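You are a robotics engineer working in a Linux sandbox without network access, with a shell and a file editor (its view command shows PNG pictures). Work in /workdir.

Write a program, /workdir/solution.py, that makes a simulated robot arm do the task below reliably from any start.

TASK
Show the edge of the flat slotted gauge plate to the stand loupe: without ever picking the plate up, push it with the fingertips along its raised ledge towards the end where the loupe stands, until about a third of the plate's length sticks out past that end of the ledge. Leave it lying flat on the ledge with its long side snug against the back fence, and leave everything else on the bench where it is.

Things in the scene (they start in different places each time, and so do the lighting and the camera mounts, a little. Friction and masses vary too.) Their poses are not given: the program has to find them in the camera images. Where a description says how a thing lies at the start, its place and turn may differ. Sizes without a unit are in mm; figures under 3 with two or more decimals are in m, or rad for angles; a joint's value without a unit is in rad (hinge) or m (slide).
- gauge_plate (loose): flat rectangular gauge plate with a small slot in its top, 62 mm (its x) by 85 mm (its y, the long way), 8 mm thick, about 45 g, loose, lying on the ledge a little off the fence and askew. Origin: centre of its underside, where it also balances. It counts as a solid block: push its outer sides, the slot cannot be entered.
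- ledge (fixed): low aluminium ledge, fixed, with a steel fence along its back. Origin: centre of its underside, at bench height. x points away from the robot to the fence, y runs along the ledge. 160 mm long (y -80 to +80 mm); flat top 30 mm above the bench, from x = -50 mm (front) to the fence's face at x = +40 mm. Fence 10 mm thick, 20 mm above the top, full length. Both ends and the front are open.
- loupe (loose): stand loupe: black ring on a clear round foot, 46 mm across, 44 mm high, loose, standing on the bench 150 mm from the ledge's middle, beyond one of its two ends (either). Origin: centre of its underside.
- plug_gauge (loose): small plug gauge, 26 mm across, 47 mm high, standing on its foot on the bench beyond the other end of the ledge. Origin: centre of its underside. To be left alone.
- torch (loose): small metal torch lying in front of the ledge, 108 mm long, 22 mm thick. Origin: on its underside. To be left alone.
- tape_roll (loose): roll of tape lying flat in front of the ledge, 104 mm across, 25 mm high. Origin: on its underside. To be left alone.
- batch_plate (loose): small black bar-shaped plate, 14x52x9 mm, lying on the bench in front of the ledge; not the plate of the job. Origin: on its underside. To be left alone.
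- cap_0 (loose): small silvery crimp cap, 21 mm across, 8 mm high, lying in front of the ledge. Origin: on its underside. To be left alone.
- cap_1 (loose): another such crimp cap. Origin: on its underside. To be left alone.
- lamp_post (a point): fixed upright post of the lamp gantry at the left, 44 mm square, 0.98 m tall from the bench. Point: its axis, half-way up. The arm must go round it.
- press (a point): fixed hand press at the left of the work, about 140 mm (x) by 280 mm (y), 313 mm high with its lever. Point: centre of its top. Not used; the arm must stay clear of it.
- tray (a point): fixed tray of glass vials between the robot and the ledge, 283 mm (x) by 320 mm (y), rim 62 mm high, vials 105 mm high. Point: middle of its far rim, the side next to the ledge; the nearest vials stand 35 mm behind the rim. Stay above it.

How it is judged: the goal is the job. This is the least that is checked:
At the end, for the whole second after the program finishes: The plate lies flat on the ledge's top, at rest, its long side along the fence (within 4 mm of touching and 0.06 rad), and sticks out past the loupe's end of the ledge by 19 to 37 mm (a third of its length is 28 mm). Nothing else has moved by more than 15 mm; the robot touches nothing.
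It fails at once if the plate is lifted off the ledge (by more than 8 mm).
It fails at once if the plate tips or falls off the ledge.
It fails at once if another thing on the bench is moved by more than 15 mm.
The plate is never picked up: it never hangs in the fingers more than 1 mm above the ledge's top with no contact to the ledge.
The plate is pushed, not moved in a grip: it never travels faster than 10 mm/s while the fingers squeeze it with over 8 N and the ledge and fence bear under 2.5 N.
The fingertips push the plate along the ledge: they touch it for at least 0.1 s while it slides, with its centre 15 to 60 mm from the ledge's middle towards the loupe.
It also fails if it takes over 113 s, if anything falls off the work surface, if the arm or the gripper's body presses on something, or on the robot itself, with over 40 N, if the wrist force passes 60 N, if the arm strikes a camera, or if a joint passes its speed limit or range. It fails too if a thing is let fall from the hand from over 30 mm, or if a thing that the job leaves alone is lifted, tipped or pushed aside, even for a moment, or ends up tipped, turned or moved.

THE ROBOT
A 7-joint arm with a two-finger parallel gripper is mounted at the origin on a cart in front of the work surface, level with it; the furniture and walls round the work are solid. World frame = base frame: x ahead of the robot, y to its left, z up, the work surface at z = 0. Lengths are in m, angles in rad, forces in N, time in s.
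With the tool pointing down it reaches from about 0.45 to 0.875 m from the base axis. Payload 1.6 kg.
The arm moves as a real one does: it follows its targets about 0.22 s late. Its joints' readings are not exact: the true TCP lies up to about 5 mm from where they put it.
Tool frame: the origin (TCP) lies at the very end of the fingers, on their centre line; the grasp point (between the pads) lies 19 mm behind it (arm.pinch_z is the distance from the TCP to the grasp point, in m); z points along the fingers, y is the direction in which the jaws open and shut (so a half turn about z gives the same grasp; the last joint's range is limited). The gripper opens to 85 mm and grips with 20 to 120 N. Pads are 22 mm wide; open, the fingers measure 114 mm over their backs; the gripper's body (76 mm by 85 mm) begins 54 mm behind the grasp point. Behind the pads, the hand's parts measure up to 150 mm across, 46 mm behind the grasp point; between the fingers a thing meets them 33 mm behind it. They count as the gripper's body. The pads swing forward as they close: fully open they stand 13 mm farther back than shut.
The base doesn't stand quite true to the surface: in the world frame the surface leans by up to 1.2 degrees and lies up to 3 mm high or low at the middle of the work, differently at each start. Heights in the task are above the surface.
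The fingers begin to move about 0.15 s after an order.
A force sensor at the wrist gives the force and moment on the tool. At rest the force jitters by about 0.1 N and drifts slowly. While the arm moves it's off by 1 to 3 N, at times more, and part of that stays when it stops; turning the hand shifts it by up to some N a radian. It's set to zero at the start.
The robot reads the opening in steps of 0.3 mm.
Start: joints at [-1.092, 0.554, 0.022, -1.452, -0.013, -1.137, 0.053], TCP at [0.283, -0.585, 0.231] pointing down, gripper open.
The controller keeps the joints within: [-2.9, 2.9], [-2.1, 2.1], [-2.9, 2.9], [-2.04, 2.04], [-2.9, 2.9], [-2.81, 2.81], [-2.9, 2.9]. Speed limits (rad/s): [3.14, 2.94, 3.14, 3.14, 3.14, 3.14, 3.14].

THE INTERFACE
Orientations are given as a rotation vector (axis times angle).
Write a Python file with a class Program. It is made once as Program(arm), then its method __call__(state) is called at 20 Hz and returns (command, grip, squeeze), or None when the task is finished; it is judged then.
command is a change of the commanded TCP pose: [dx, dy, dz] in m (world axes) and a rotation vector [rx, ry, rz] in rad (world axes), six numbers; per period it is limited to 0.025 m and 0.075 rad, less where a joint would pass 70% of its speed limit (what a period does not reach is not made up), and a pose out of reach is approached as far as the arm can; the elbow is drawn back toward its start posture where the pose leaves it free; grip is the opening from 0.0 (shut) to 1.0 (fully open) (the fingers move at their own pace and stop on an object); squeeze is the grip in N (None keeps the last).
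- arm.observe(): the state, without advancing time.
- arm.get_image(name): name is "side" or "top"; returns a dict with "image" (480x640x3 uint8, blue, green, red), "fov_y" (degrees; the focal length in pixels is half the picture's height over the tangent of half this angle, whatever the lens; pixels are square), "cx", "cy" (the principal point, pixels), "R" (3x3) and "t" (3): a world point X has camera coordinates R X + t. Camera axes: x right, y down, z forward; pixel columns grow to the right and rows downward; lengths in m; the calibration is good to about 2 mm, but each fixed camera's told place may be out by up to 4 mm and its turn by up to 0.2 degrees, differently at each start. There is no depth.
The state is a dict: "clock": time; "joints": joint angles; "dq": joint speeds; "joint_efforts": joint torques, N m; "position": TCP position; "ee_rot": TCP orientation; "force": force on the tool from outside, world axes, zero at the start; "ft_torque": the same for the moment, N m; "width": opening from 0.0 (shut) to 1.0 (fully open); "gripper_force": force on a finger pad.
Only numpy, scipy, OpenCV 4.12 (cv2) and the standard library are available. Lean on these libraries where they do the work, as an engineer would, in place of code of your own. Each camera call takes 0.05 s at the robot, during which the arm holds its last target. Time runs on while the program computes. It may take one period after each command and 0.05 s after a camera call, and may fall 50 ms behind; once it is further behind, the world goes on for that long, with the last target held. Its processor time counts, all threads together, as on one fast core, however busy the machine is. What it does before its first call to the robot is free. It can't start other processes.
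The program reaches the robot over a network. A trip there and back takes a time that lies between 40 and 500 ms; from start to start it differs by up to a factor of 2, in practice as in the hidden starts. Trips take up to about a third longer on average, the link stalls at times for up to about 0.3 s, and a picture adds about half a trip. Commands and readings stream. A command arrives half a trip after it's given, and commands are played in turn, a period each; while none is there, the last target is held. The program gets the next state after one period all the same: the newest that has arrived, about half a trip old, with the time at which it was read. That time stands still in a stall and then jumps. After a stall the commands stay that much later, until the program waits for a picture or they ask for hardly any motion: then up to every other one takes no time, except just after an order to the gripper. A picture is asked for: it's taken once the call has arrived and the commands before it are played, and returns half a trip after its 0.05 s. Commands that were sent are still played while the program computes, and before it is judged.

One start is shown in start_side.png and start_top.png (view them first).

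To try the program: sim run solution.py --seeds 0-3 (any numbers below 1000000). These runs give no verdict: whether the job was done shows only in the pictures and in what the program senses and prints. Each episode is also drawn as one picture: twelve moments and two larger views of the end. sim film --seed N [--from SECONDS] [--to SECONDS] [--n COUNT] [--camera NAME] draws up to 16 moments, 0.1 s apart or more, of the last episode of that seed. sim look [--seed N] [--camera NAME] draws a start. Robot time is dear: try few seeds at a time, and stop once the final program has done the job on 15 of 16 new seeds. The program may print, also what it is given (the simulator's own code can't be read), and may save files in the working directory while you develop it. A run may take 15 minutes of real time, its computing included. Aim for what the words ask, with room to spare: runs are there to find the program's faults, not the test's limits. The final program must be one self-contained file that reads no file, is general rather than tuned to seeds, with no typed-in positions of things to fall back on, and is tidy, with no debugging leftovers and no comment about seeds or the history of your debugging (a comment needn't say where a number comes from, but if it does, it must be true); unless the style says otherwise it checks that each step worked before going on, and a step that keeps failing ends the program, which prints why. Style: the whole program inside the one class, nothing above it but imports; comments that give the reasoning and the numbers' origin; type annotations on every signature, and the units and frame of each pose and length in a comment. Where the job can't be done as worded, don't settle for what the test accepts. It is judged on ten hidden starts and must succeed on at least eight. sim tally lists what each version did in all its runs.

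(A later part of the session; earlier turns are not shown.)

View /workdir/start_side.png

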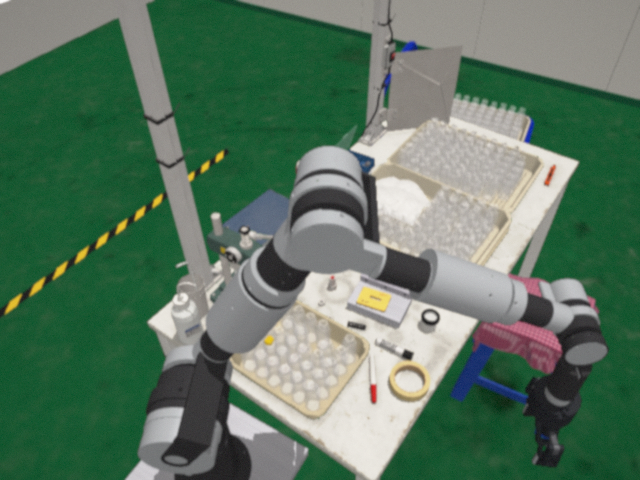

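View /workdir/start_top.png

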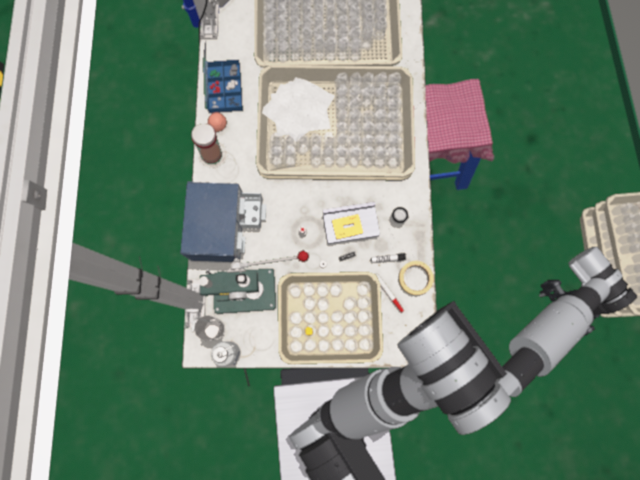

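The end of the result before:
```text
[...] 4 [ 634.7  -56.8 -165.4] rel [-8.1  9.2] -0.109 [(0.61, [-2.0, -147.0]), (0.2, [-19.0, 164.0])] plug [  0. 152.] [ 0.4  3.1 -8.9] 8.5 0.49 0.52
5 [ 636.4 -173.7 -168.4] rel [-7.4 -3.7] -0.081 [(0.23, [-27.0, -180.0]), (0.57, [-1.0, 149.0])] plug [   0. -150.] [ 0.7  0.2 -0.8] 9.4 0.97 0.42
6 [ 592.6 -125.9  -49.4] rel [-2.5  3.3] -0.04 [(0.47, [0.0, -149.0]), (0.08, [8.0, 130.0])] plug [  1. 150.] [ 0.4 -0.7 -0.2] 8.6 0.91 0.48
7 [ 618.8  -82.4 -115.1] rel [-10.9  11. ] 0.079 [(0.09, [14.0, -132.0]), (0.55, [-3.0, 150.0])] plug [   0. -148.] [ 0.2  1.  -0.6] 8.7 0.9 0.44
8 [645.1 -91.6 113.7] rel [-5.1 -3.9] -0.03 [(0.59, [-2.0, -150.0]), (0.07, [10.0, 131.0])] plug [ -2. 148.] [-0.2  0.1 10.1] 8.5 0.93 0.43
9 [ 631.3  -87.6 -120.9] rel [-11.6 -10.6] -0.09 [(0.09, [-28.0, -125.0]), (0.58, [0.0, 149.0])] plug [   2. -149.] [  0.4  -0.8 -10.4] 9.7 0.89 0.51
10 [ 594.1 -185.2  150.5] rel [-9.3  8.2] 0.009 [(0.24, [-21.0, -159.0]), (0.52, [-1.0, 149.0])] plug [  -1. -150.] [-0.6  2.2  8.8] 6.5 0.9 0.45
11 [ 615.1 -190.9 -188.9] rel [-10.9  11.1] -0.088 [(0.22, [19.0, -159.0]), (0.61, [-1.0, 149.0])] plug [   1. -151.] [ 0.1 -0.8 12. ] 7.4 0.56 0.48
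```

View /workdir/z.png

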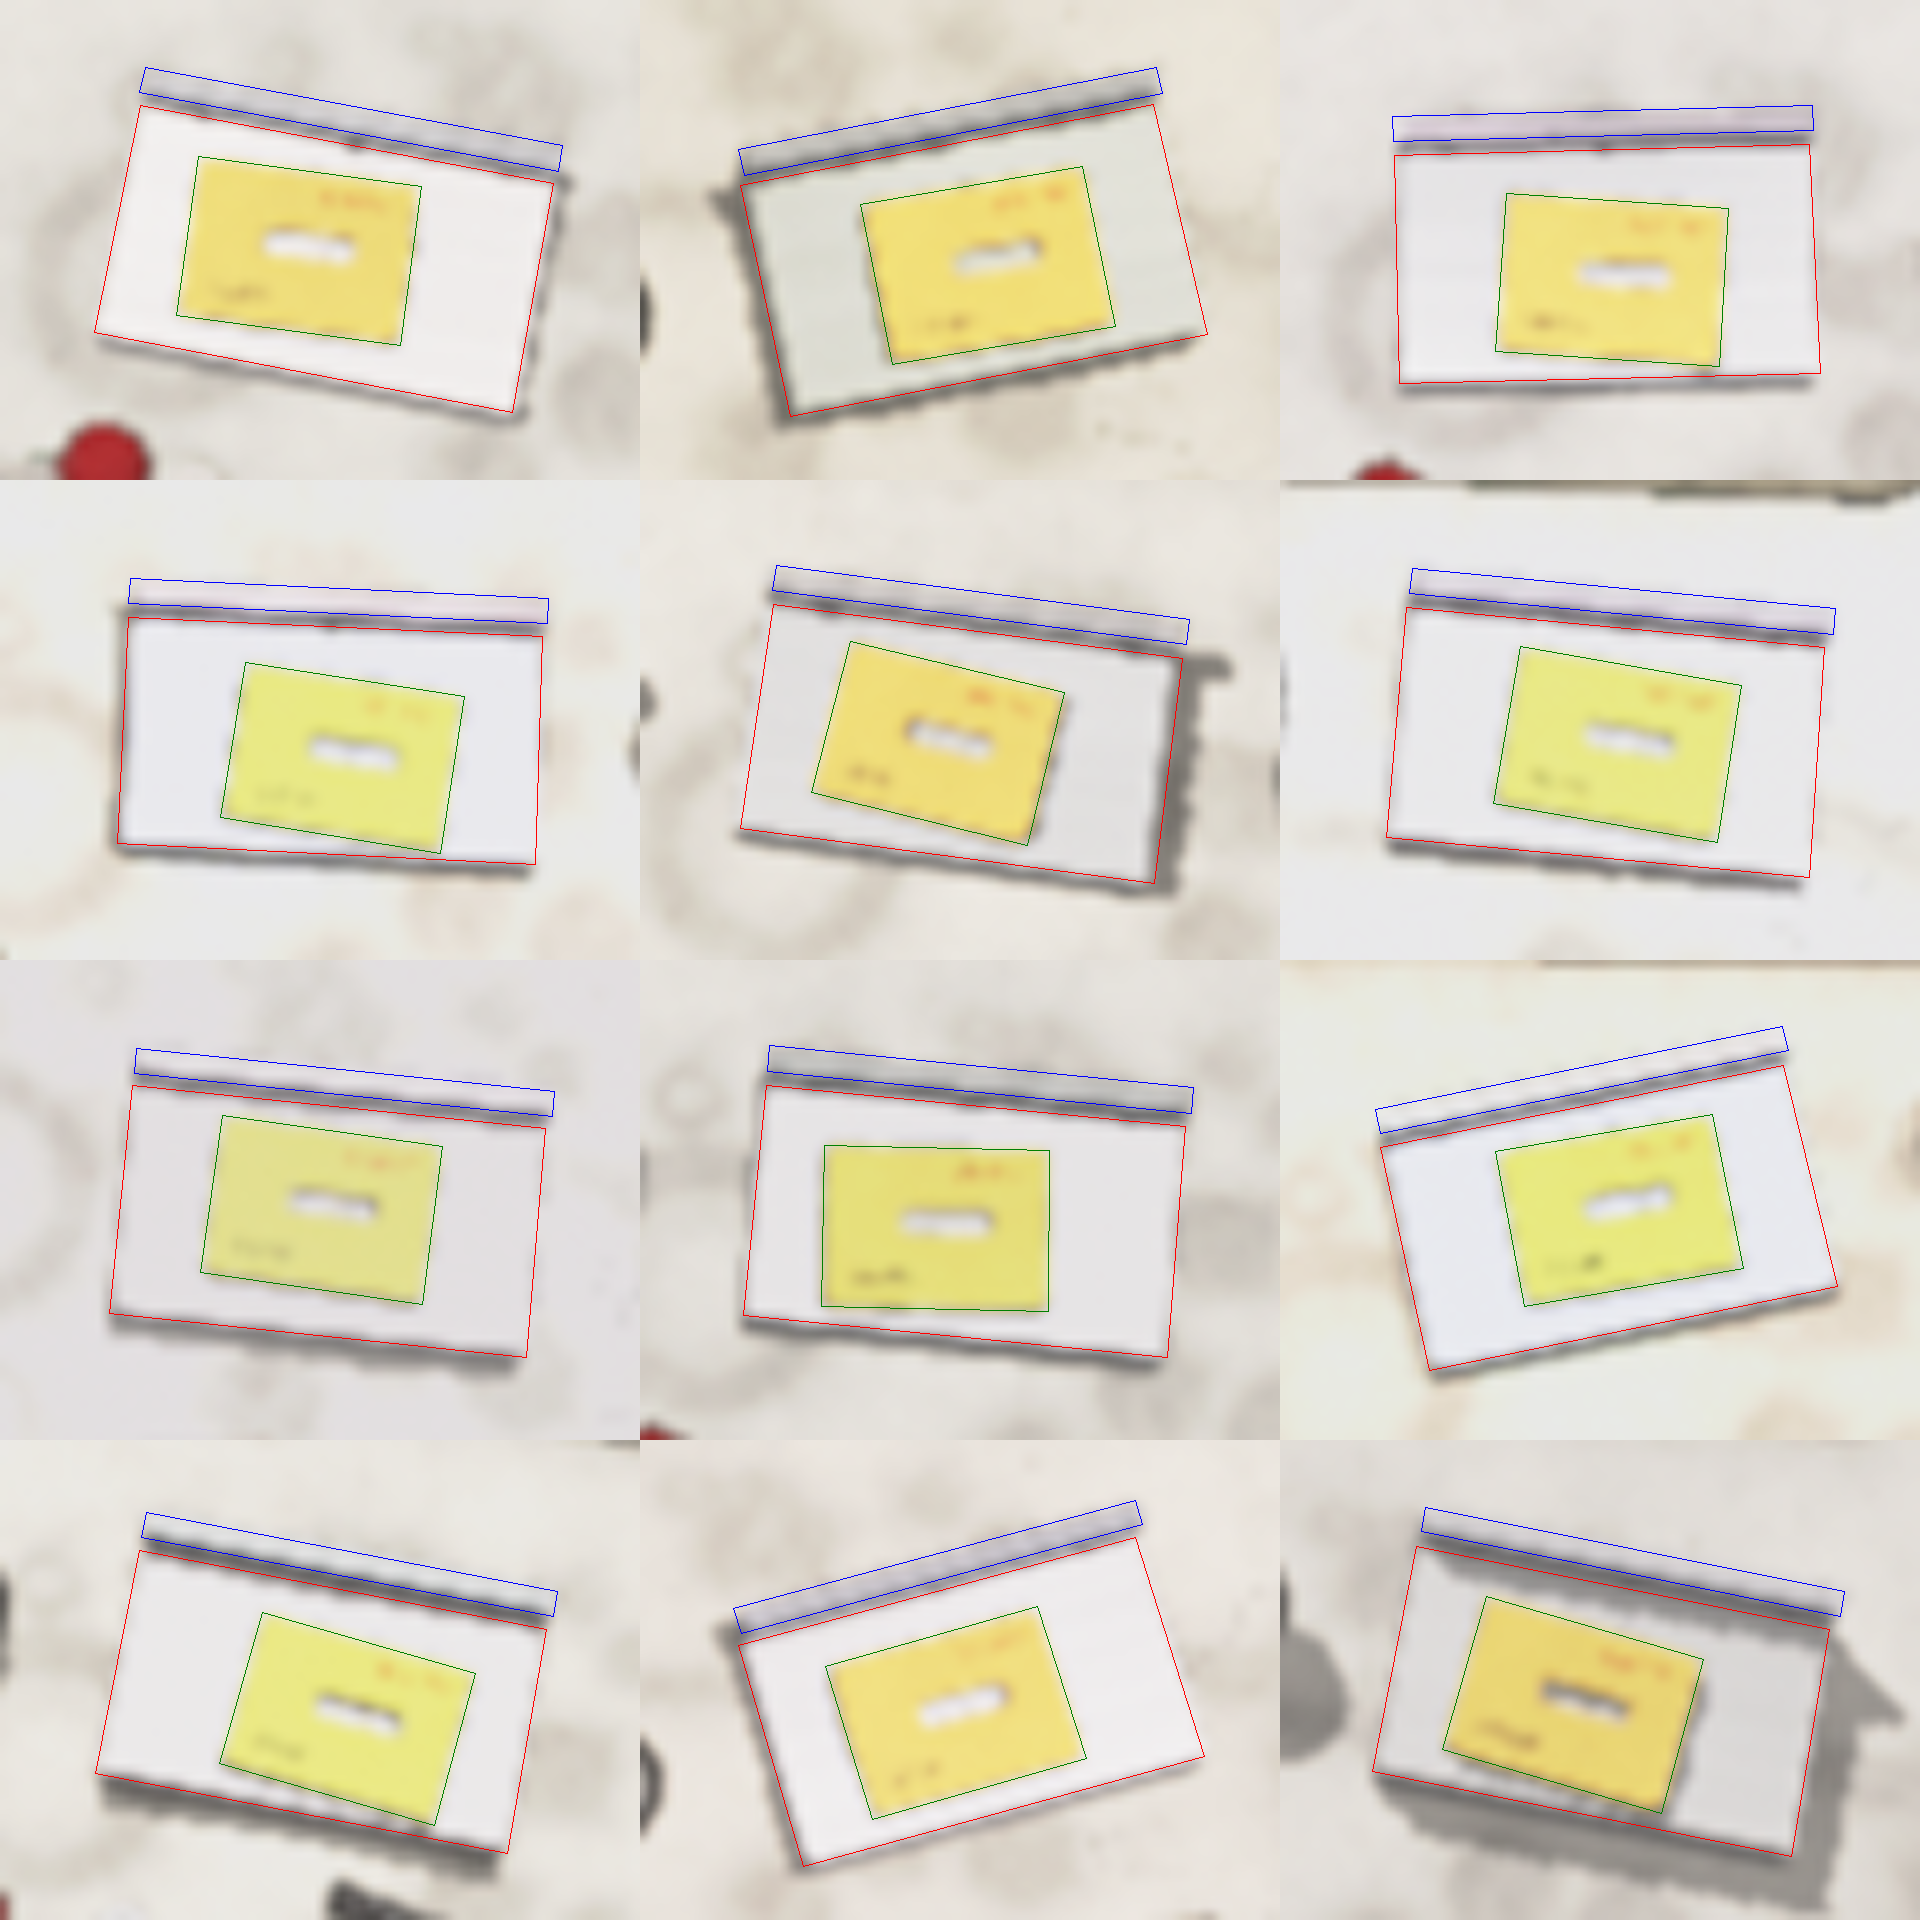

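```bash
cd /workdir; (cat vis.py; cat <<'E'
import pickle,time
from scipy.spatial.transform import Rotation as Rot
class Program(V):
    def __init__(s, arm):
        s.arm=arm; s.job=s.run(); s.log=[]; s.tag=''; s.grip=0.0; s.imgs=[]
    def __call__(s, st):
        s.st=st
        c=next(s.job,None)
        if c is None:
            pickle.dump((s.log,s.imgs,s.ledge),open('data/exp.pkl','wb')); return None
        s.cmd=s.cmd+c[:3]
        s.log.append((s.tag,st,s.cmd.copy()))
        return c,s.grip,20
    def wait(s,t):
        for _ in range(int(t*20)): yield np.zeros(6)
    def line(s,p,v):
        d=p-s.cmd; n=max(4,int(1.5*np.linalg.norm(d)/v*20)); u=np.linspace(0,1,n+1)
        for k in np.diff(u*u*(3-2*u)): yield np.r_[d*k,0,0,0]
    def touch(s,d,v,L):
        yield from s.wait(1)
        f0=s.st['force']
        for _ in range(int(L/v*20)):
            if -(s.st['force']-f0)@d>4: break
            yield np.r_[d*v/20,0,0,0]
        s.hit=s.st['position']; print(s.tag,s.st['clock'],s.place([0,0,-s.ledge[2]],s.hit-[*s.ledge[:2],0]))
        yield from s.wait(1)
    def run(s):
        cam=s.arm.get_image('top'); s.cmd=s.st['position'].copy()
        p=s.find_plate(cam); s.ledge=l=s.find_ledge(cam,p); lo=s.find_loupe(cam,l); side=-1 if lo[0][0]>lo[1][0] else 1
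        W=lambda *a: s.place(l,a)
        g=W(.045,0,.2); a=s.cmd.copy()
        R=Rot.from_euler('z',l[2])*Rot.from_euler('x',np.pi); rv=(R*Rot.from_rotvec(s.st['ee_rot']).inv()).as_rotvec()
        pol=lambda p:np.array([np.hypot(*p[:2]),np.arctan2(p[1],p[0]),p[2]])
        u=np.linspace(0,1,61);u=u*u*(3-2*u); s.tag='swing'
        for i in range(1,61):
            r,t,z=pol(a)+(pol(g)-pol(a))*u[i]
            yield np.r_[np.array([r*np.cos(t),r*np.sin(t),z])-s.cmd, rv*(u[i]-u[i-1])]
        yield from s.wait(1); s.tag='down'
        print(s.st['joints'],s.st['position']-s.cmd,s.st['ee_rot'],R.as_rotvec())
        yield from s.line(W(.045,0,.066),.1); s.tag='top'
        yield from s.touch(np.array([0,0,-1.]),.005,.03); z=s.hit[2]-.02; s.tag='m'
        s.imgs.append([s.arm.get_image(n) for n in ('top','side')])
        yield from s.line(W(.045,0,z+.03),.03)
        yield from s.line(W(.013,0,z+.03),.06)
        yield from s.line(W(.013,0,z+.015),.06); s.tag='face'
        yield from s.touch(s.place([0,0,l[2]],[1,0,0]),.005,.03); s.tag='m'
        yield from s.line(W(.013,0,z+.015),.06)
        yield from s.line(W(.013,0,z+.03),.06)
        yield from s.line(W(.045,-side*.108,z+.03),.1)
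        yield from s.line(W(.045,-side*.108,z+.015),.06); s.tag='end'
        yield from s.touch(s.place([0,0,l[2]],[0,side,0]),.005,.04); s.tag='m'
        s.imgs.append([s.arm.get_image(n) for n in ('top','side')])
        yield from s.line(W(.045,-side*.108,z+.015),.06)
        yield from s.line(W(.045,-side*.108,z+.06),.06)
E
) > exp.py; sim run exp.py --seeds 2
cat > plot.py <<'E'
import pickle,numpy as np,sys
np.set_printoptions(precision=2,suppress=True,linewidth=200)
log,imgs,l=pickle.load(open('data/exp.pkl','rb'))
for i,(t,s,c) in enumerate(log):
    if (t in('top','face','end') and (i%3==0 or np.linalg.norm(s['force'])>4)) or i%8==0: print(i,t,round(s['clock'],2),c*1000,(s['position']-c)*1000,s['force'],round(s['width'],3))
import cv2
cv2.imwrite('z.png',np.vstack([np.hstack([c['image'] for c in p]) for p in imgs]))
E
python3 plot.py
```

View /workdir/z.png

```text
seed 2: ran (35.48 s, 0.29 s of it while the program computed)
  peaks (forces smoothed over 0.04 s; joint_speed as a share of its limit): {'wrist_N': 20.25, 'joint_speed': 0.14}
  printed:
    [-0.16687171  0.61297725  0.18249452 -1.42436265 -0.11687704 -1.1142228
      0.20057973] [-9.93853696e-05 -2.53292575e-04  4.37947624e-04] [ 3.13058433e+00 -2.60124536e-01  9.64811352e-04] [ 3.13084968e+00 -2.59585639e-01 -1.58950361e-17]
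    top 11.6833 [ 4.50049830e-02 -6.16317227e-05  4.84356370e-02]
    face 20.1833 [ 2.84845915e-02 -9.62980829e-05  4.38478860e-02]
    end 30.2833 [0.04492295 0.08502522 0.04387511]
seed 2 drawn, picture: /workdir/pics/film_13_2.png
1 run
0 swing 0.0 [ 283.78 -584.77  230.79] [-0.51 -0.22  0.03] [0. 0. 0.] 1.001
8 swing 0.98 [ 320.11 -567.92  228.94] [-36.84 -17.09   1.89] [-0.05 -0.04  0.1 ] 0.992
16 swing 1.38 [ 397.83 -521.91  224.8 ] [-90.9  -52.52   5.69] [-0.14 -0.68 -1.06] 0.314
24 swing 1.78 [ 491.57 -443.51  219.22] [-115.42  -93.3     7.68] [ 0.08  0.19 -0.68] 0.0
32 swing 2.18 [ 576.63 -338.15  213.1 ] [-109.22 -129.07    8.48] [ 0.89  2.44 -0.24] 0.0
40 swing 2.58 [ 636.43 -223.44  207.31] [ -82.36 -146.6     7.78] [0.16 0.83 1.37] 0.0
48 swing 2.98 [ 667.71 -124.96  202.73] [ -46.11 -131.01    6.25] [0.6  0.51 0.36] 0.0
56 swing 3.38 [678.39 -69.21 200.22] [-17.36 -79.27   3.66] [-0.2   1.42  0.52] 0.0
64 swing 3.78 [679.12 -64.19 200.  ] [ -2.47 -15.43   1.11] [-0.62  2.6   0.49] 0.0
72 swing 4.18 [679.12 -64.19 200.  ] [-0.17 -1.17  0.51] [-0.14  1.42  0.23] 0.0
80 down 4.58 [679.12 -64.19 199.75] [-0.1  -0.25  0.69] [0.31 1.69 0.38] 0.0
88 down 4.98 [679.12 -64.19 182.7 ] [-0.07 -0.09 17.7 ] [0.22 1.41 0.01] 0.0
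96 down 5.37 [679.12 -64.19 147.96] [ 0.57 -0.1  42.54] [-0.28  1.94 -0.15] 0.0
104 down 5.77 [679.12 -64.19 108.4 ] [ 0.01 -0.07 51.5 ] [0.15 0.95 0.72] 0.0
112 down 6.18 [679.12 -64.19  76.87] [ 0.   -0.06 43.11] [-0.13  2.13  0.07] 0.0
120 top 6.58 [679.12 -64.19  66.  ] [-0.07 -0.03 19.36] [ 0.4   1.23 -0.44] 0.0
123 top 6.72 [679.12 -64.19  66.  ] [-0.1  -0.07 10.55] [ 0.52  2.08 -0.47] 0.0
126 top 6.88 [679.12 -64.19  66.  ] [-0.14 -0.04  4.23] [0.25 1.41 0.59] 0.0
128 top 6.98 [679.12 -64.19  66.  ] [-0.13 -0.05  1.91] [0.14 1.44 0.16] 0.0
129 top 7.03 [679.12 -64.19  66.  ] [-0.1  -0.07  1.41] [-0.05  1.65  0.07] 0.0
132 top 7.18 [679.12 -64.19  66.  ] [-0.22 -0.05  0.81] [-0.12  1.5   0.23] 0.0
135 top 7.33 [679.12 -64.19  66.  ] [-0.57 -0.02  0.43] [-0.23  1.62  0.04] 0.0
136 top 7.38 [679.12 -64.19  66.  ] [-0.71 -0.01  0.29] [-0.16  1.62  0.12] 0.0
138 top 7.48 [679.12 -64.19  66.  ] [-0.7  -0.02  0.2 ] [-0.12  1.62  0.07] 0.0
141 top 7.63 [679.12 -64.19  65.5 ] [-0.31 -0.05  0.85] [-0.13  1.52  0.02] 0.0
144 top 7.77 [679.12 -64.19  64.75] [-0.13 -0.06  1.67] [-0.19  1.59  0.01] 0.0
147 top 7.93 [679.12 -64.19  64.  ] [-0.04 -0.07  2.45] [-0.22  1.46  0.09] 0.0
150 top 8.08 [679.12 -64.19  63.25] [-0.12 -0.06  2.92] [-0.2   1.72  0.24] 0.0
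152 top 8.18 [679.12 -64.19  62.75] [-0.15 -0.07  2.99] [-0.1   1.34  0.19] 0.0
153 top 8.23 [679.12 -64.19  62.5 ] [-0.15 -0.07  2.98] [-0.16  1.59  0.16] 0.0
156 top 8.38 [679.12 -64.19  61.75] [-0.1  -0.07  3.01] [-0.15  1.49  0.15] 0.0
159 top 8.53 [679.12 -64.19  61.  ] [-0.11 -0.07  3.01] [0.09 1.61 0.15] 0.0
160 top 8.58 [679.12 -64.19  60.75] [-0.09 -0.07  3.01] [ 0.03  1.4  -0.23] 0.0
162 top 8.68 [679.12 -64.19  60.25] [-0.1  -0.09  3.02] [0.1  1.49 0.04] 0.0
165 top 8.83 [679.12 -64.19  59.5 ] [-0.07 -0.06  3.03] [-0.    1.2   0.13] 0.0
168 top 8.98 [679.12 -64.19  58.75] [-0.08 -0.06  3.02] [0.1  1.41 0.05] 0.0
171 top 9.13 [679.12 -64.19  58.  ] [-0.08 -0.06  3.04] [ 0.09  1.33 -0.15] 0.0
174 top 9.28 [679.12 -64.19  57.25] [-0.07 -0.05  3.07] [ 0.22  1.32 -0.15] 0.0
176 top 9.38 [679.12 -64.19  56.75] [-0.07 -0.07  3.08] [0.06 1.4  0.08] 0.0
177 top 9.43 [679.12 -64.19  56.5 ] [-0.06 -0.08  3.09] [0.03 1.5  0.16] 0.0
180 top 9.58 [679.12 -64.19  55.75] [-0.08 -0.07  3.02] [0.05 1.27 0.01] 0.0
183 top 9.73 [679.12 -64.19  55.  ] [-0.07 -0.06  3.02] [-0.03  1.24  0.09] 0.0
184 top 9.78 [679.12 -64.19  54.75] [-0.06 -0.07  3.1 ] [-0.02  1.31  0.12] 0.0
186 top 9.87 [679.12 -64.19  54.25] [-0.05 -0.08  3.12] [-0.11  1.54  0.08] 0.0
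189 top 10.02 [679.12 -64.19  53.5 ] [-0.04 -0.07  3.14] [-0.15  1.5   0.12] 0.0
192 top 10.18 [679.12 -64.19  52.75] [-0.   -0.08  3.08] [-0.16  1.22 -0.06] 0.0
195 top 10.33 [679.12 -64.19  52.  ] [ 0.01 -0.09  3.08] [ 0.08  1.39 -0.09] 0.0
198 top 10.48 [679.12 -64.19  51.25] [ 0.07 -0.07  3.11] [-0.11  1.39 -0.15] 0.0
200 top 10.57 [679.12 -64.19  50.75] [ 0.08 -0.06  3.15] [ 0.04  1.44 -0.14] 0.0
201 top 10.63 [679.12 -64.19  50.5 ] [ 0.1  -0.07  3.13] [-0.08  1.38 -0.37] 0.0
204 top 10.78 [679.12 -64.19  49.75] [ 0.15 -0.11  3.2 ] [ 0.16  1.54 -0.  ] 0.0
207 top 10.93 [679.12 -64.19  49.  ] [ 0.2  -0.09  3.19] [-0.    1.33 -0.01] 0.0
208 top 10.98 [679.12 -64.19  48.75] [ 0.24 -0.07  3.2 ] [ 0.15  1.43 -0.04] 0.0
210 top 11.08 [679.12 -64.19  48.25] [ 0.26 -0.09  3.21] [0.06 1.26 0.11] 0.0
213 top 11.23 [679.12 -64.19  47.5 ] [ 0.32 -0.09  3.25] [-0.03  1.4   0.04] 0.0
216 top 11.38 [679.12 -64.19  46.75] [ 0.12 -0.08  3.14] [-0.    1.14  0.  ] 0.0
219 top 11.53 [679.12 -64.19  46.  ] [-0.   -0.05  3.1 ] [ 0.01  1.35 -0.08] 0.0
222 top 11.68 [679.12 -64.19  45.5 ] [-0.01 -0.06  2.94] [-0.87  1.81  5.49] 0.0
223 top 11.72 [679.12 -64.19  45.5 ] [-0.01 -0.07  2.93] [-0.69  1.88  5.89] 0.0
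224 top 11.78 [679.12 -64.19  45.5 ] [ 0.   -0.06  2.93] [-1.34  2.04  6.76] 0.0
225 top 11.83 [679.12 -64.19  45.5 ] [-0.03 -0.1   2.89] [-1.76  2.26  9.85] 0.0
226 top 11.88 [679.12 -64.19  45.5 ] [ 0.   -0.06  2.89] [-2.18  2.43 11.37] 0.0
227 top 11.93 [679.12 -64.19  45.5 ] [-0.02 -0.09  2.87] [-2.54  2.69 13.12] 0.0
228 top 11.98 [679.12 -64.19  45.5 ] [ 0.02 -0.07  2.87] [-3.03  2.85 15.13] 0.0
229 top 12.03 [679.12 -64.19  45.5 ] [ 0.   -0.06  2.85] [-3.33  2.99 16.54] 0.0
230 top 12.08 [679.12 -64.19  45.5 ] [-0.   -0.08  2.85] [-3.63  3.06 17.79] 0.0
231 top 12.13 [679.12 -64.19  45.5 ] [-0.   -0.08  2.84] [-3.77  3.15 18.19] 0.0
232 top 12.18 [679.12 -64.19  45.5 ] [-0.   -0.09  2.84] [-3.83  3.18 18.66] 0.0
233 top 12.23 [679.12 -64.19  45.5 ] [ 0.   -0.07  2.82] [-3.82  3.11 18.97] 0.0
234 top 12.28 [679.12 -64.19  45.5 ] [-0.   -0.07  2.83] [-3.89  3.15 19.08] 0.0
235 top 12.33 [679.12 -64.19  45.5 ] [-0.01 -0.1   2.85] [-3.82  3.2  19.17] 0.0
236 top 12.38 [679.12 -64.19  45.5 ] [-0.   -0.08  2.84] [-3.85  3.14 19.28] 0.0
237 top 12.43 [679.12 -64.19  45.5 ] [-0.01 -0.09  2.85] [-3.74  3.3  19.3 ] 0.0
238 top 12.48 [679.12 -64.19  45.5 ] [-0.   -0.07  2.84] [-3.69  3.16 19.47] 0.0
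239 top 12.53 [679.12 -64.19  45.5 ] [ 0.   -0.08  2.83] [-3.72  3.14 19.49] 0.0
240 top 12.58 [679.12 -64.19  45.5 ] [-0.01 -0.05  2.81] [-3.64  3.13 19.58] 0.0
241 top 12.63 [679.12 -64.19  45.5 ] [ 0.   -0.11  2.83] [-3.54  3.05 19.62] 0.0
248 m 13.83 [679.12 -64.19  53.57] [-0.01 -0.08 -5.24] [-4.16  3.25 19.9 ] 0.0
256 m 14.23 [676.21 -63.7   58.44] [ 2.02 -0.34 -9.33] [-0.17  1.54 -0.31] 0.0
264 m 14.62 [654.88 -60.14  58.44] [23.89 -4.24  0.29] [0.36 1.7  0.29] 0.0
272 m 15.03 [647.56 -58.92  52.53] [13.1  -2.24  6.55] [-0.28  1.06  0.14] 0.0
279 face 15.38 [647.56 -58.92  43.44] [ 1.32 -0.22 15.05] [-0.19  1.8   0.03] 0.0
280 face 15.43 [647.56 -58.92  43.44] [ 1.21 -0.19 14.28] [0.06 1.58 0.58] 0.0
282 face 15.53 [647.56 -58.92  43.44] [ 0.99 -0.15 10.37] [-0.22  1.43 -0.04] 0.0
285 face 15.68 [647.56 -58.92  43.44] [-0.19 -0.07  2.86] [0.19 1.79 0.13] 0.0
288 face 15.83 [647.56 -58.92  43.44] [-0.2  -0.09  0.76] [-0.09  1.62  0.04] 0.0
291 face 15.97 [647.56 -58.92  43.44] [ 0.04 -0.09  0.77] [-0.08  1.63 -0.01] 0.0
294 face 16.13 [647.56 -58.92  43.44] [ 0.07 -0.04  0.79] [-0.11  1.62  0.09] 0.0
296 face 16.23 [647.56 -58.92  43.44] [ 0.03 -0.08  0.7 ] [0.04 1.52 0.22] 0.0
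297 face 16.27 [647.81 -58.96  43.44] [-0.26 -0.03  0.61] [-0.12  1.45  0.14] 0.0
300 face 16.43 [648.55 -59.08  43.44] [-1.11  0.09  0.45] [0.01 1.55 0.06] 0.0
303 face 16.57 [649.28 -59.2   43.44] [-1.91  0.2   0.41] [0.04 1.6  0.11] 0.0
304 face 16.63 [649.53 -59.25  43.44] [-2.16  0.27  0.4 ] [-0.12  1.73  0.19] 0.0
306 face 16.73 [650.02 -59.33  43.44] [-2.72  0.35  0.27] [-0.04  1.48  0.12] 0.0
309 face 16.79 [650.76 -59.45  43.44] [-3.54  0.44  0.1 ] [-0.03  1.44  0.02] 0.0
312 face 17.03 [651.5  -59.58  43.44] [-2.72  0.49  0.26] [ 0.25  1.33 -0.25] 0.0
315 face 17.18 [652.24 -59.7   43.44] [-2.98  0.58  0.34] [-0.31  1.4  -0.12] 0.0
318 face 17.33 [652.98 -59.82  43.44] [-3.16  0.68  0.45] [-0.13  1.68 -0.07] 0.0
320 face 17.43 [653.48 -59.9   43.44] [-3.23  0.75  0.47] [-0.17  1.57 -0.2 ] 0.0
321 face 17.48 [653.72 -59.95  43.44] [-3.24  0.77  0.46] [-0.03  1.35 -0.34] 0.0
324 face 17.62 [654.46 -60.07  43.44] [-3.3   0.85  0.45] [0.01 1.4  0.06] 0.0
327 face 17.77 [655.2  -60.19  43.44] [-3.26  0.9   0.48] [-0.1   1.39 -0.22] 0.0
328 face 17.83 [655.45 -60.23  43.44] [-3.22  0.94  0.47] [-0.01  1.66 -0.04] 0.0
330 face 17.93 [655.94 -60.32  43.44] [-3.22  1.    0.49] [-0.17  1.43 -0.03] 0.0
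333 face 18.08 [656.68 -60.44  43.44] [-3.28  0.63  0.48] [0.04 1.55 0.11] 0.0
336 face 18.23 [657.42 -60.56  43.44] [-3.35  0.25  0.48] [0.19 1.55 0.19] 0.0
339 face 18.38 [658.16 -60.69  43.44] [-3.37  0.21  0.49] [0.06 1.65 0.21] 0.0
342 face 18.53 [658.9  -60.81  43.44] [-3.28  0.41  0.45] [-0.03  1.79 -0.16] 0.0
344 face 18.63 [659.39 -60.89  43.44] [-3.26  0.42  0.46] [-0.04  1.75 -0.02] 0.0
345 face 18.68 [659.64 -60.93  43.44] [-3.27  0.42  0.45] [0.12 1.58 0.06] 0.0
348 face 18.83 [660.38 -61.06  43.44] [-3.25  0.46  0.45] [0.13 1.7  0.07] 0.0
351 face 18.97 [661.12 -61.18  43.44] [-3.33  0.44  0.46] [-0.01  1.91 -0.04] 0.0
352 face 18.97 [661.37 -61.22  43.44] [-3.57  0.48  0.46] [-0.01  1.91 -0.04] 0.0
354 face 18.97 [661.86 -61.3   43.44] [-4.07  0.57  0.46] [-0.01  1.91 -0.04] 0.0
357 face 19.27 [662.6  -61.43  43.44] [-3.29  0.45  0.45] [-0.07  1.51 -0.02] 0.0
360 face 19.43 [663.34 -61.55  43.44] [-3.25  0.44  0.46] [-0.09  1.73 -0.17] 0.0
363 face 19.58 [664.08 -61.68  43.44] [-3.24  0.46  0.46] [-0.19  1.69 -0.13] 0.0
366 face 19.73 [664.82 -61.8   43.44] [-3.28  0.48  0.45] [-0.14  1.41  0.08] 0.0
368 face 19.82 [665.31 -61.88  43.44] [-3.29  0.46  0.44] [-0.05  1.62  0.04] 0.0
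369 face 19.88 [665.56 -61.92  43.44] [-3.22  0.45  0.47] [-0.33  1.71  0.07] 0.0
372 face 20.03 [666.3  -62.05  43.44] [-3.52  0.51  0.42] [-1.27  1.95  1.19] 0.0
374 face 20.13 [666.79 -62.13  43.44] [-3.99  0.56  0.41] [-3.02  2.42  2.33] 0.0
375 face 20.18 [666.79 -62.13  43.44] [-3.98  0.57  0.41] [-4.2   2.71  3.21] -0.0
376 face 20.23 [666.79 -62.13  43.44] [-3.96  0.58  0.38] [-5.11  3.08  4.1 ] -0.0
377 face 20.28 [666.79 -62.13  43.44] [-3.95  0.55  0.38] [-6.34  3.1   4.86] -0.0
378 face 20.33 [666.79 -62.13  43.44] [-3.96  0.54  0.34] [-6.89  3.19  5.75] -0.0
379 face 20.38 [666.79 -62.13  43.44] [-3.94  0.57  0.36] [-7.69  3.38  6.2 ] -0.0
380 face 20.43 [666.79 -62.13  43.44] [-3.92  0.57  0.35] [-8.27  3.55  6.82] -0.0
381 face 20.48 [666.79 -62.13  43.44] [-3.91  0.57  0.36] [-8.85  3.82  7.38] -0.0
382 face 20.53 [666.79 -62.13  43.44] [-3.91  0.55  0.35] [-9.48  3.92  7.87] -0.0
383 face 20.58 [666.79 -62.13  43.44] [-3.91  0.55  0.32] [-10.16   4.01   8.35] -0.0
384 face 20.62 [666.79 -62.13  43.44] [-3.92  0.54  0.32] [-10.83   4.17   8.96] -0.0
385 face 20.68 [666.79 -62.13  43.44] [-3.91  0.54  0.31] [-11.32   4.4    9.72] -0.0
386 face 20.73 [666.79 -62.13  43.44] [-3.88  0.53  0.33] [-11.87   4.39  10.04] -0.0
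387 face 20.78 [666.79 -62.13  43.44] [-3.89  0.52  0.31] [-12.02   4.44  10.18] -0.0
388 face 20.82 [666.79 -62.13  43.44] [-3.89  0.54  0.32] [-12.27   4.52  10.44] -0.0
389 face 20.88 [666.79 -62.13  43.44] [-3.88  0.54  0.32] [-12.26   4.47  10.35] -0.0
390 face 20.93 [666.79 -62.13  43.44] [-3.9   0.54  0.31] [-12.17   4.52  10.34] -0.0
391 face 20.98 [666.79 -62.13  43.44] [-3.88  0.53  0.32] [-12.25   4.38  10.3 ] -0.0
392 face 21.03 [666.79 -62.13  43.44] [-3.88  0.53  0.32] [-12.29   4.51  10.3 ] -0.0
393 face 21.08 [666.79 -62.13  43.44] [-3.9   0.54  0.31] [-12.26   4.57  10.35] -0.0
394 face 21.13 [666.79 -62.13  43.44] [-3.88  0.56  0.32] [-12.39   4.45  10.39] -0.0
400 m 21.42 [652.55 -59.75  43.44] [10.35 -1.84  0.31] [-12.24   4.58  10.43] -0.0
408 m 21.83 [647.56 -58.92  55.46] [ 12.21  -2.68 -12.77] [ 0.77  0.6  -0.26] 0.0
416 m 22.23 [651.86 -50.09  58.44] [-3.48 -9.05 -8.55] [ 0.05  1.19 -0.12] 0.0
424 m 22.62 [666.67 -19.71  58.44] [-17.12 -35.4    0.94] [-0.03  0.8   0.37] 0.0
432 m 23.03 [684.11  16.09  58.44] [-22.19 -45.59   0.49] [-0.55  1.16  0.03] 0.0
440 m 23.43 [695.76  39.98  58.44] [-16.53 -33.92   0.41] [0.33 1.5  0.22] 0.0
448 m 23.83 [696.91  42.34  46.41] [-3.93 -7.88 12.37] [0.12 1.28 0.5 ] 0.0
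453 end 24.08 [696.91  42.34  43.44] [-0.63 -1.13 14.78] [0.2  1.57 0.37] 0.0
456 end 24.23 [696.91  42.34  43.44] [ 0.25 -0.56  9.97] [0.15 1.41 0.64] 0.0
459 end 24.38 [696.91  42.34  43.44] [ 0.15 -0.34  3.13] [-0.26  1.38 -0.12] 0.0
462 end 24.52 [696.91  42.34  43.44] [-0.08 -0.2   0.92] [-0.05  1.31 -0.06] 0.0
464 end 24.63 [696.91  42.34  43.44] [ 0.08 -0.08  0.82] [0.03 1.46 0.12] 0.0
465 end 24.68 [696.91  42.34  43.44] [ 0.05 -0.    0.76] [0.03 1.45 0.03] 0.0
468 end 24.83 [696.91  42.34  43.44] [-0.01  0.16  0.62] [0.01 1.48 0.11] 0.0
471 end 24.98 [696.87  42.09  43.44] [-0.01  0.56  0.57] [0.03 1.36 0.2 ] 0.0
472 end 25.03 [696.83  41.85  43.44] [0.03 0.85 0.54] [0.01 1.38 0.1 ] 0.0
474 end 25.13 [696.74  41.35  43.44] [0.06 1.43 0.48] [0.13 1.36 0.19] 0.0
477 end 25.28 [696.62  40.61  43.44] [0.17 2.3  0.44] [0.01 1.35 0.06] 0.0
480 end 25.43 [696.5   39.87  43.44] [0.23 3.12 0.38] [-0.06  1.47  0.02] 0.0
483 end 25.58 [696.37  39.13  43.44] [0.2  2.96 0.19] [0.05 1.41 0.27] 0.0
486 end 25.73 [696.25  38.39  43.44] [0.19 2.6  0.02] [-0.14  1.46  0.18] 0.0
488 end 25.82 [696.17  37.9   43.44] [ 0.15  2.53 -0.09] [-0.13  1.43  0.12] 0.0
489 end 25.88 [696.13  37.65  43.44] [ 0.14  2.5  -0.16] [0.09 1.34 0.02] 0.0
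492 end 26.03 [696.    36.91  43.44] [ 0.12  2.44 -0.16] [0.13 1.54 0.16] 0.0
495 end 26.18 [695.88  36.17  43.44] [0.29 2.45 0.26] [-0.01  1.32  0.04] 0.0
496 end 26.23 [695.84  35.93  43.44] [0.3  2.46 0.32] [0.01 1.29 0.11] 0.0
498 end 26.33 [695.76  35.43  43.44] [0.34 2.48 0.41] [-0.08  1.55  0.1 ] 0.0
501 end 26.48 [695.63  34.69  43.44] [0.35 2.47 0.44] [ 0.09  1.39 -0.01] 0.0
504 end 26.62 [695.51  33.95  43.44] [0.35 2.51 0.45] [0.   1.26 0.03] 0.0
507 end 26.77 [695.39  33.21  43.44] [0.35 2.51 0.45] [-0.03  1.21  0.06] 0.0
510 end 26.93 [695.26  32.48  43.44] [0.35 2.46 0.46] [-0.28  1.27 -0.07] 0.0
512 end 27.02 [695.18  31.98  43.44] [0.35 2.53 0.46] [-0.16  1.27 -0.19] 0.0
513 end 27.08 [695.14  31.74  43.44] [0.34 2.45 0.45] [-0.13  1.53 -0.09] 0.0
516 end 27.23 [695.01  31.    43.44] [0.34 2.47 0.46] [-0.03  1.21 -0.11] 0.0
519 end 27.37 [694.89  30.26  43.44] [0.38 2.54 0.48] [-0.39  1.68  0.04] 0.0
520 end 27.43 [694.85  30.01  43.44] [0.35 2.45 0.46] [-0.39  1.35  0.15] 0.0
522 end 27.53 [694.77  29.52  43.44] [0.34 2.48 0.45] [-0.18  1.24  0.01] 0.0
525 end 27.68 [694.64  28.78  43.44] [0.34 2.52 0.44] [0.05 1.27 0.12] 0.0
528 end 27.82 [694.52  28.04  43.44] [0.35 2.52 0.45] [-0.19  1.45  0.03] 0.0
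531 end 27.98 [694.4   27.3   43.44] [0.34 2.46 0.46] [0.12 1.58 0.06] 0.0
534 end 28.13 [694.27  26.56  43.44] [0.35 2.47 0.47] [0.   1.41 0.01] 0.0
536 end 28.23 [694.19  26.06  43.44] [0.34 2.51 0.45] [0.3  1.47 0.25] 0.0
537 end 28.28 [694.15  25.82  43.44] [0.34 2.47 0.47] [-0.06  1.43  0.07] 0.0
540 end 28.36 [694.03  25.08  43.44] [0.4  2.84 0.45] [-0.    1.53  0.18] 0.0
543 end 28.58 [693.9   24.34  43.44] [0.34 2.47 0.45] [0.22 1.5  0.03] 0.0
544 end 28.62 [693.86  24.09  43.44] [0.36 2.55 0.45] [ 0.31  1.46 -0.06] 0.0
546 end 28.73 [693.78  23.6   43.44] [0.35 2.57 0.46] [0.38 1.45 0.15] 0.0
549 end 28.88 [693.66  22.86  43.44] [0.36 2.59 0.46] [0.16 1.65 0.09] 0.0
552 end 29.03 [693.53  22.12  43.44] [0.37 2.57 0.46] [ 0.08  1.45 -0.05] 0.0
555 end 29.18 [693.41  21.38  43.44] [0.37 2.57 0.47] [0.07 1.39 0.25] 0.0
558 end 29.33 [693.29  20.64  43.44] [0.37 2.61 0.46] [0.07 1.49 0.06] 0.0
560 end 29.43 [693.2   20.15  43.44] [0.37 2.6  0.46] [-0.02  1.51  0.08] 0.0
561 end 29.48 [693.16  19.9   43.44] [0.37 2.6  0.46] [0.06 1.35 0.2 ] 0.0
564 end 29.63 [693.04  19.16  43.44] [0.35 2.61 0.44] [-0.11  1.34  0.09] 0.0
567 end 29.78 [692.91  18.42  43.44] [0.36 2.6  0.46] [-0.18  1.54  0.  ] 0.0
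568 end 29.83 [692.87  18.17  43.44] [0.36 2.6  0.44] [-0.19  1.38  0.02] 0.0
570 end 29.92 [692.79  17.68  43.44] [0.38 2.71 0.46] [-0.33  1.31 -0.24] 0.0
573 end 30.07 [692.67  16.94  43.44] [0.41 2.83 0.45] [-0.16  2.82  0.08] -0.0
576 end 30.23 [692.54  16.2   43.44] [0.53 3.53 0.46] [-0.03  4.7   0.19] -0.0
577 end 30.28 [692.54  16.2   43.44] [0.5  3.49 0.44] [0.09 5.58 0.17] -0.0
578 end 30.32 [692.54  16.2   43.44] [0.51 3.46 0.45] [0.29 6.23 0.21] -0.0
579 end 30.38 [692.54  16.2   43.44] [0.52 3.42 0.44] [0.22 7.28 0.12] -0.0
580 end 30.43 [692.54  16.2   43.44] [0.5  3.4  0.44] [0.18 7.89 0.28] -0.0
581 end 30.48 [692.54  16.2   43.44] [0.5  3.38 0.44] [0.21 8.22 0.36] -0.0
582 end 30.52 [692.54  16.2   43.44] [0.5  3.41 0.45] [0.18 8.47 0.17] -0.0
583 end 30.58 [692.54  16.2   43.44] [0.51 3.38 0.46] [0.56 9.03 0.28] -0.0
584 end 30.62 [692.54  16.2   43.44] [0.49 3.39 0.44] [0.41 9.35 0.27] -0.0
585 end 30.68 [692.54  16.2   43.44] [0.5  3.37 0.44] [0.45 9.72 0.31] -0.0
586 end 30.73 [692.54  16.2   43.44] [0.48 3.36 0.43] [0.59 9.88 0.25] -0.0
587 end 30.78 [692.54  16.2   43.44] [0.49 3.37 0.43] [0.47 9.95 0.2 ] -0.0
588 end 30.83 [692.54  16.2   43.44] [0.49 3.34 0.45] [ 0.47 10.06  0.17] -0.0
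589 end 30.88 [692.54  16.2   43.44] [0.49 3.38 0.45] [ 0.69 10.09  0.22] -0.0
590 end 30.92 [692.54  16.2   43.44] [0.5  3.36 0.45] [ 0.62 10.04  0.16] -0.0
591 end 30.98 [692.54  16.2   43.44] [0.49 3.34 0.45] [ 0.56 10.14  0.24] -0.0
592 end 31.03 [692.54  16.2   43.44] [0.49 3.36 0.45] [ 0.53 10.07  0.25] -0.0
593 end 31.08 [692.54  16.2   43.44] [0.46 3.35 0.42] [ 0.64 10.07  0.25] -0.0
594 end 31.13 [692.54  16.2   43.44] [0.5  3.35 0.46] [ 0.63 10.02  0.28] -0.0
595 end 31.18 [692.54  16.2   43.44] [0.48 3.33 0.45] [0.56 9.97 0.19] -0.0
596 end 31.23 [692.54  16.2   43.44] [0.49 3.36 0.44] [ 0.6  10.11  0.2 ] -0.0
600 m 32.27 [693.53  22.1   43.44] [-0.49 -2.55  0.45] [0.63 9.93 0.19] -0.0
608 m 32.67 [696.84  41.9   43.44] [ -3.81 -22.06   0.5 ] [ 0.18  1.7  -0.15] -0.0
616 m 33.08 [696.91  42.34  54.2 ] [ -1.24  -7.6  -10.17] [-0.25  1.33 -0.06] 0.0
624 m 33.48 [696.91  42.34  77.67] [ -0.83  -0.96 -31.05] [-0.01  1.39  0.09] 0.0
```

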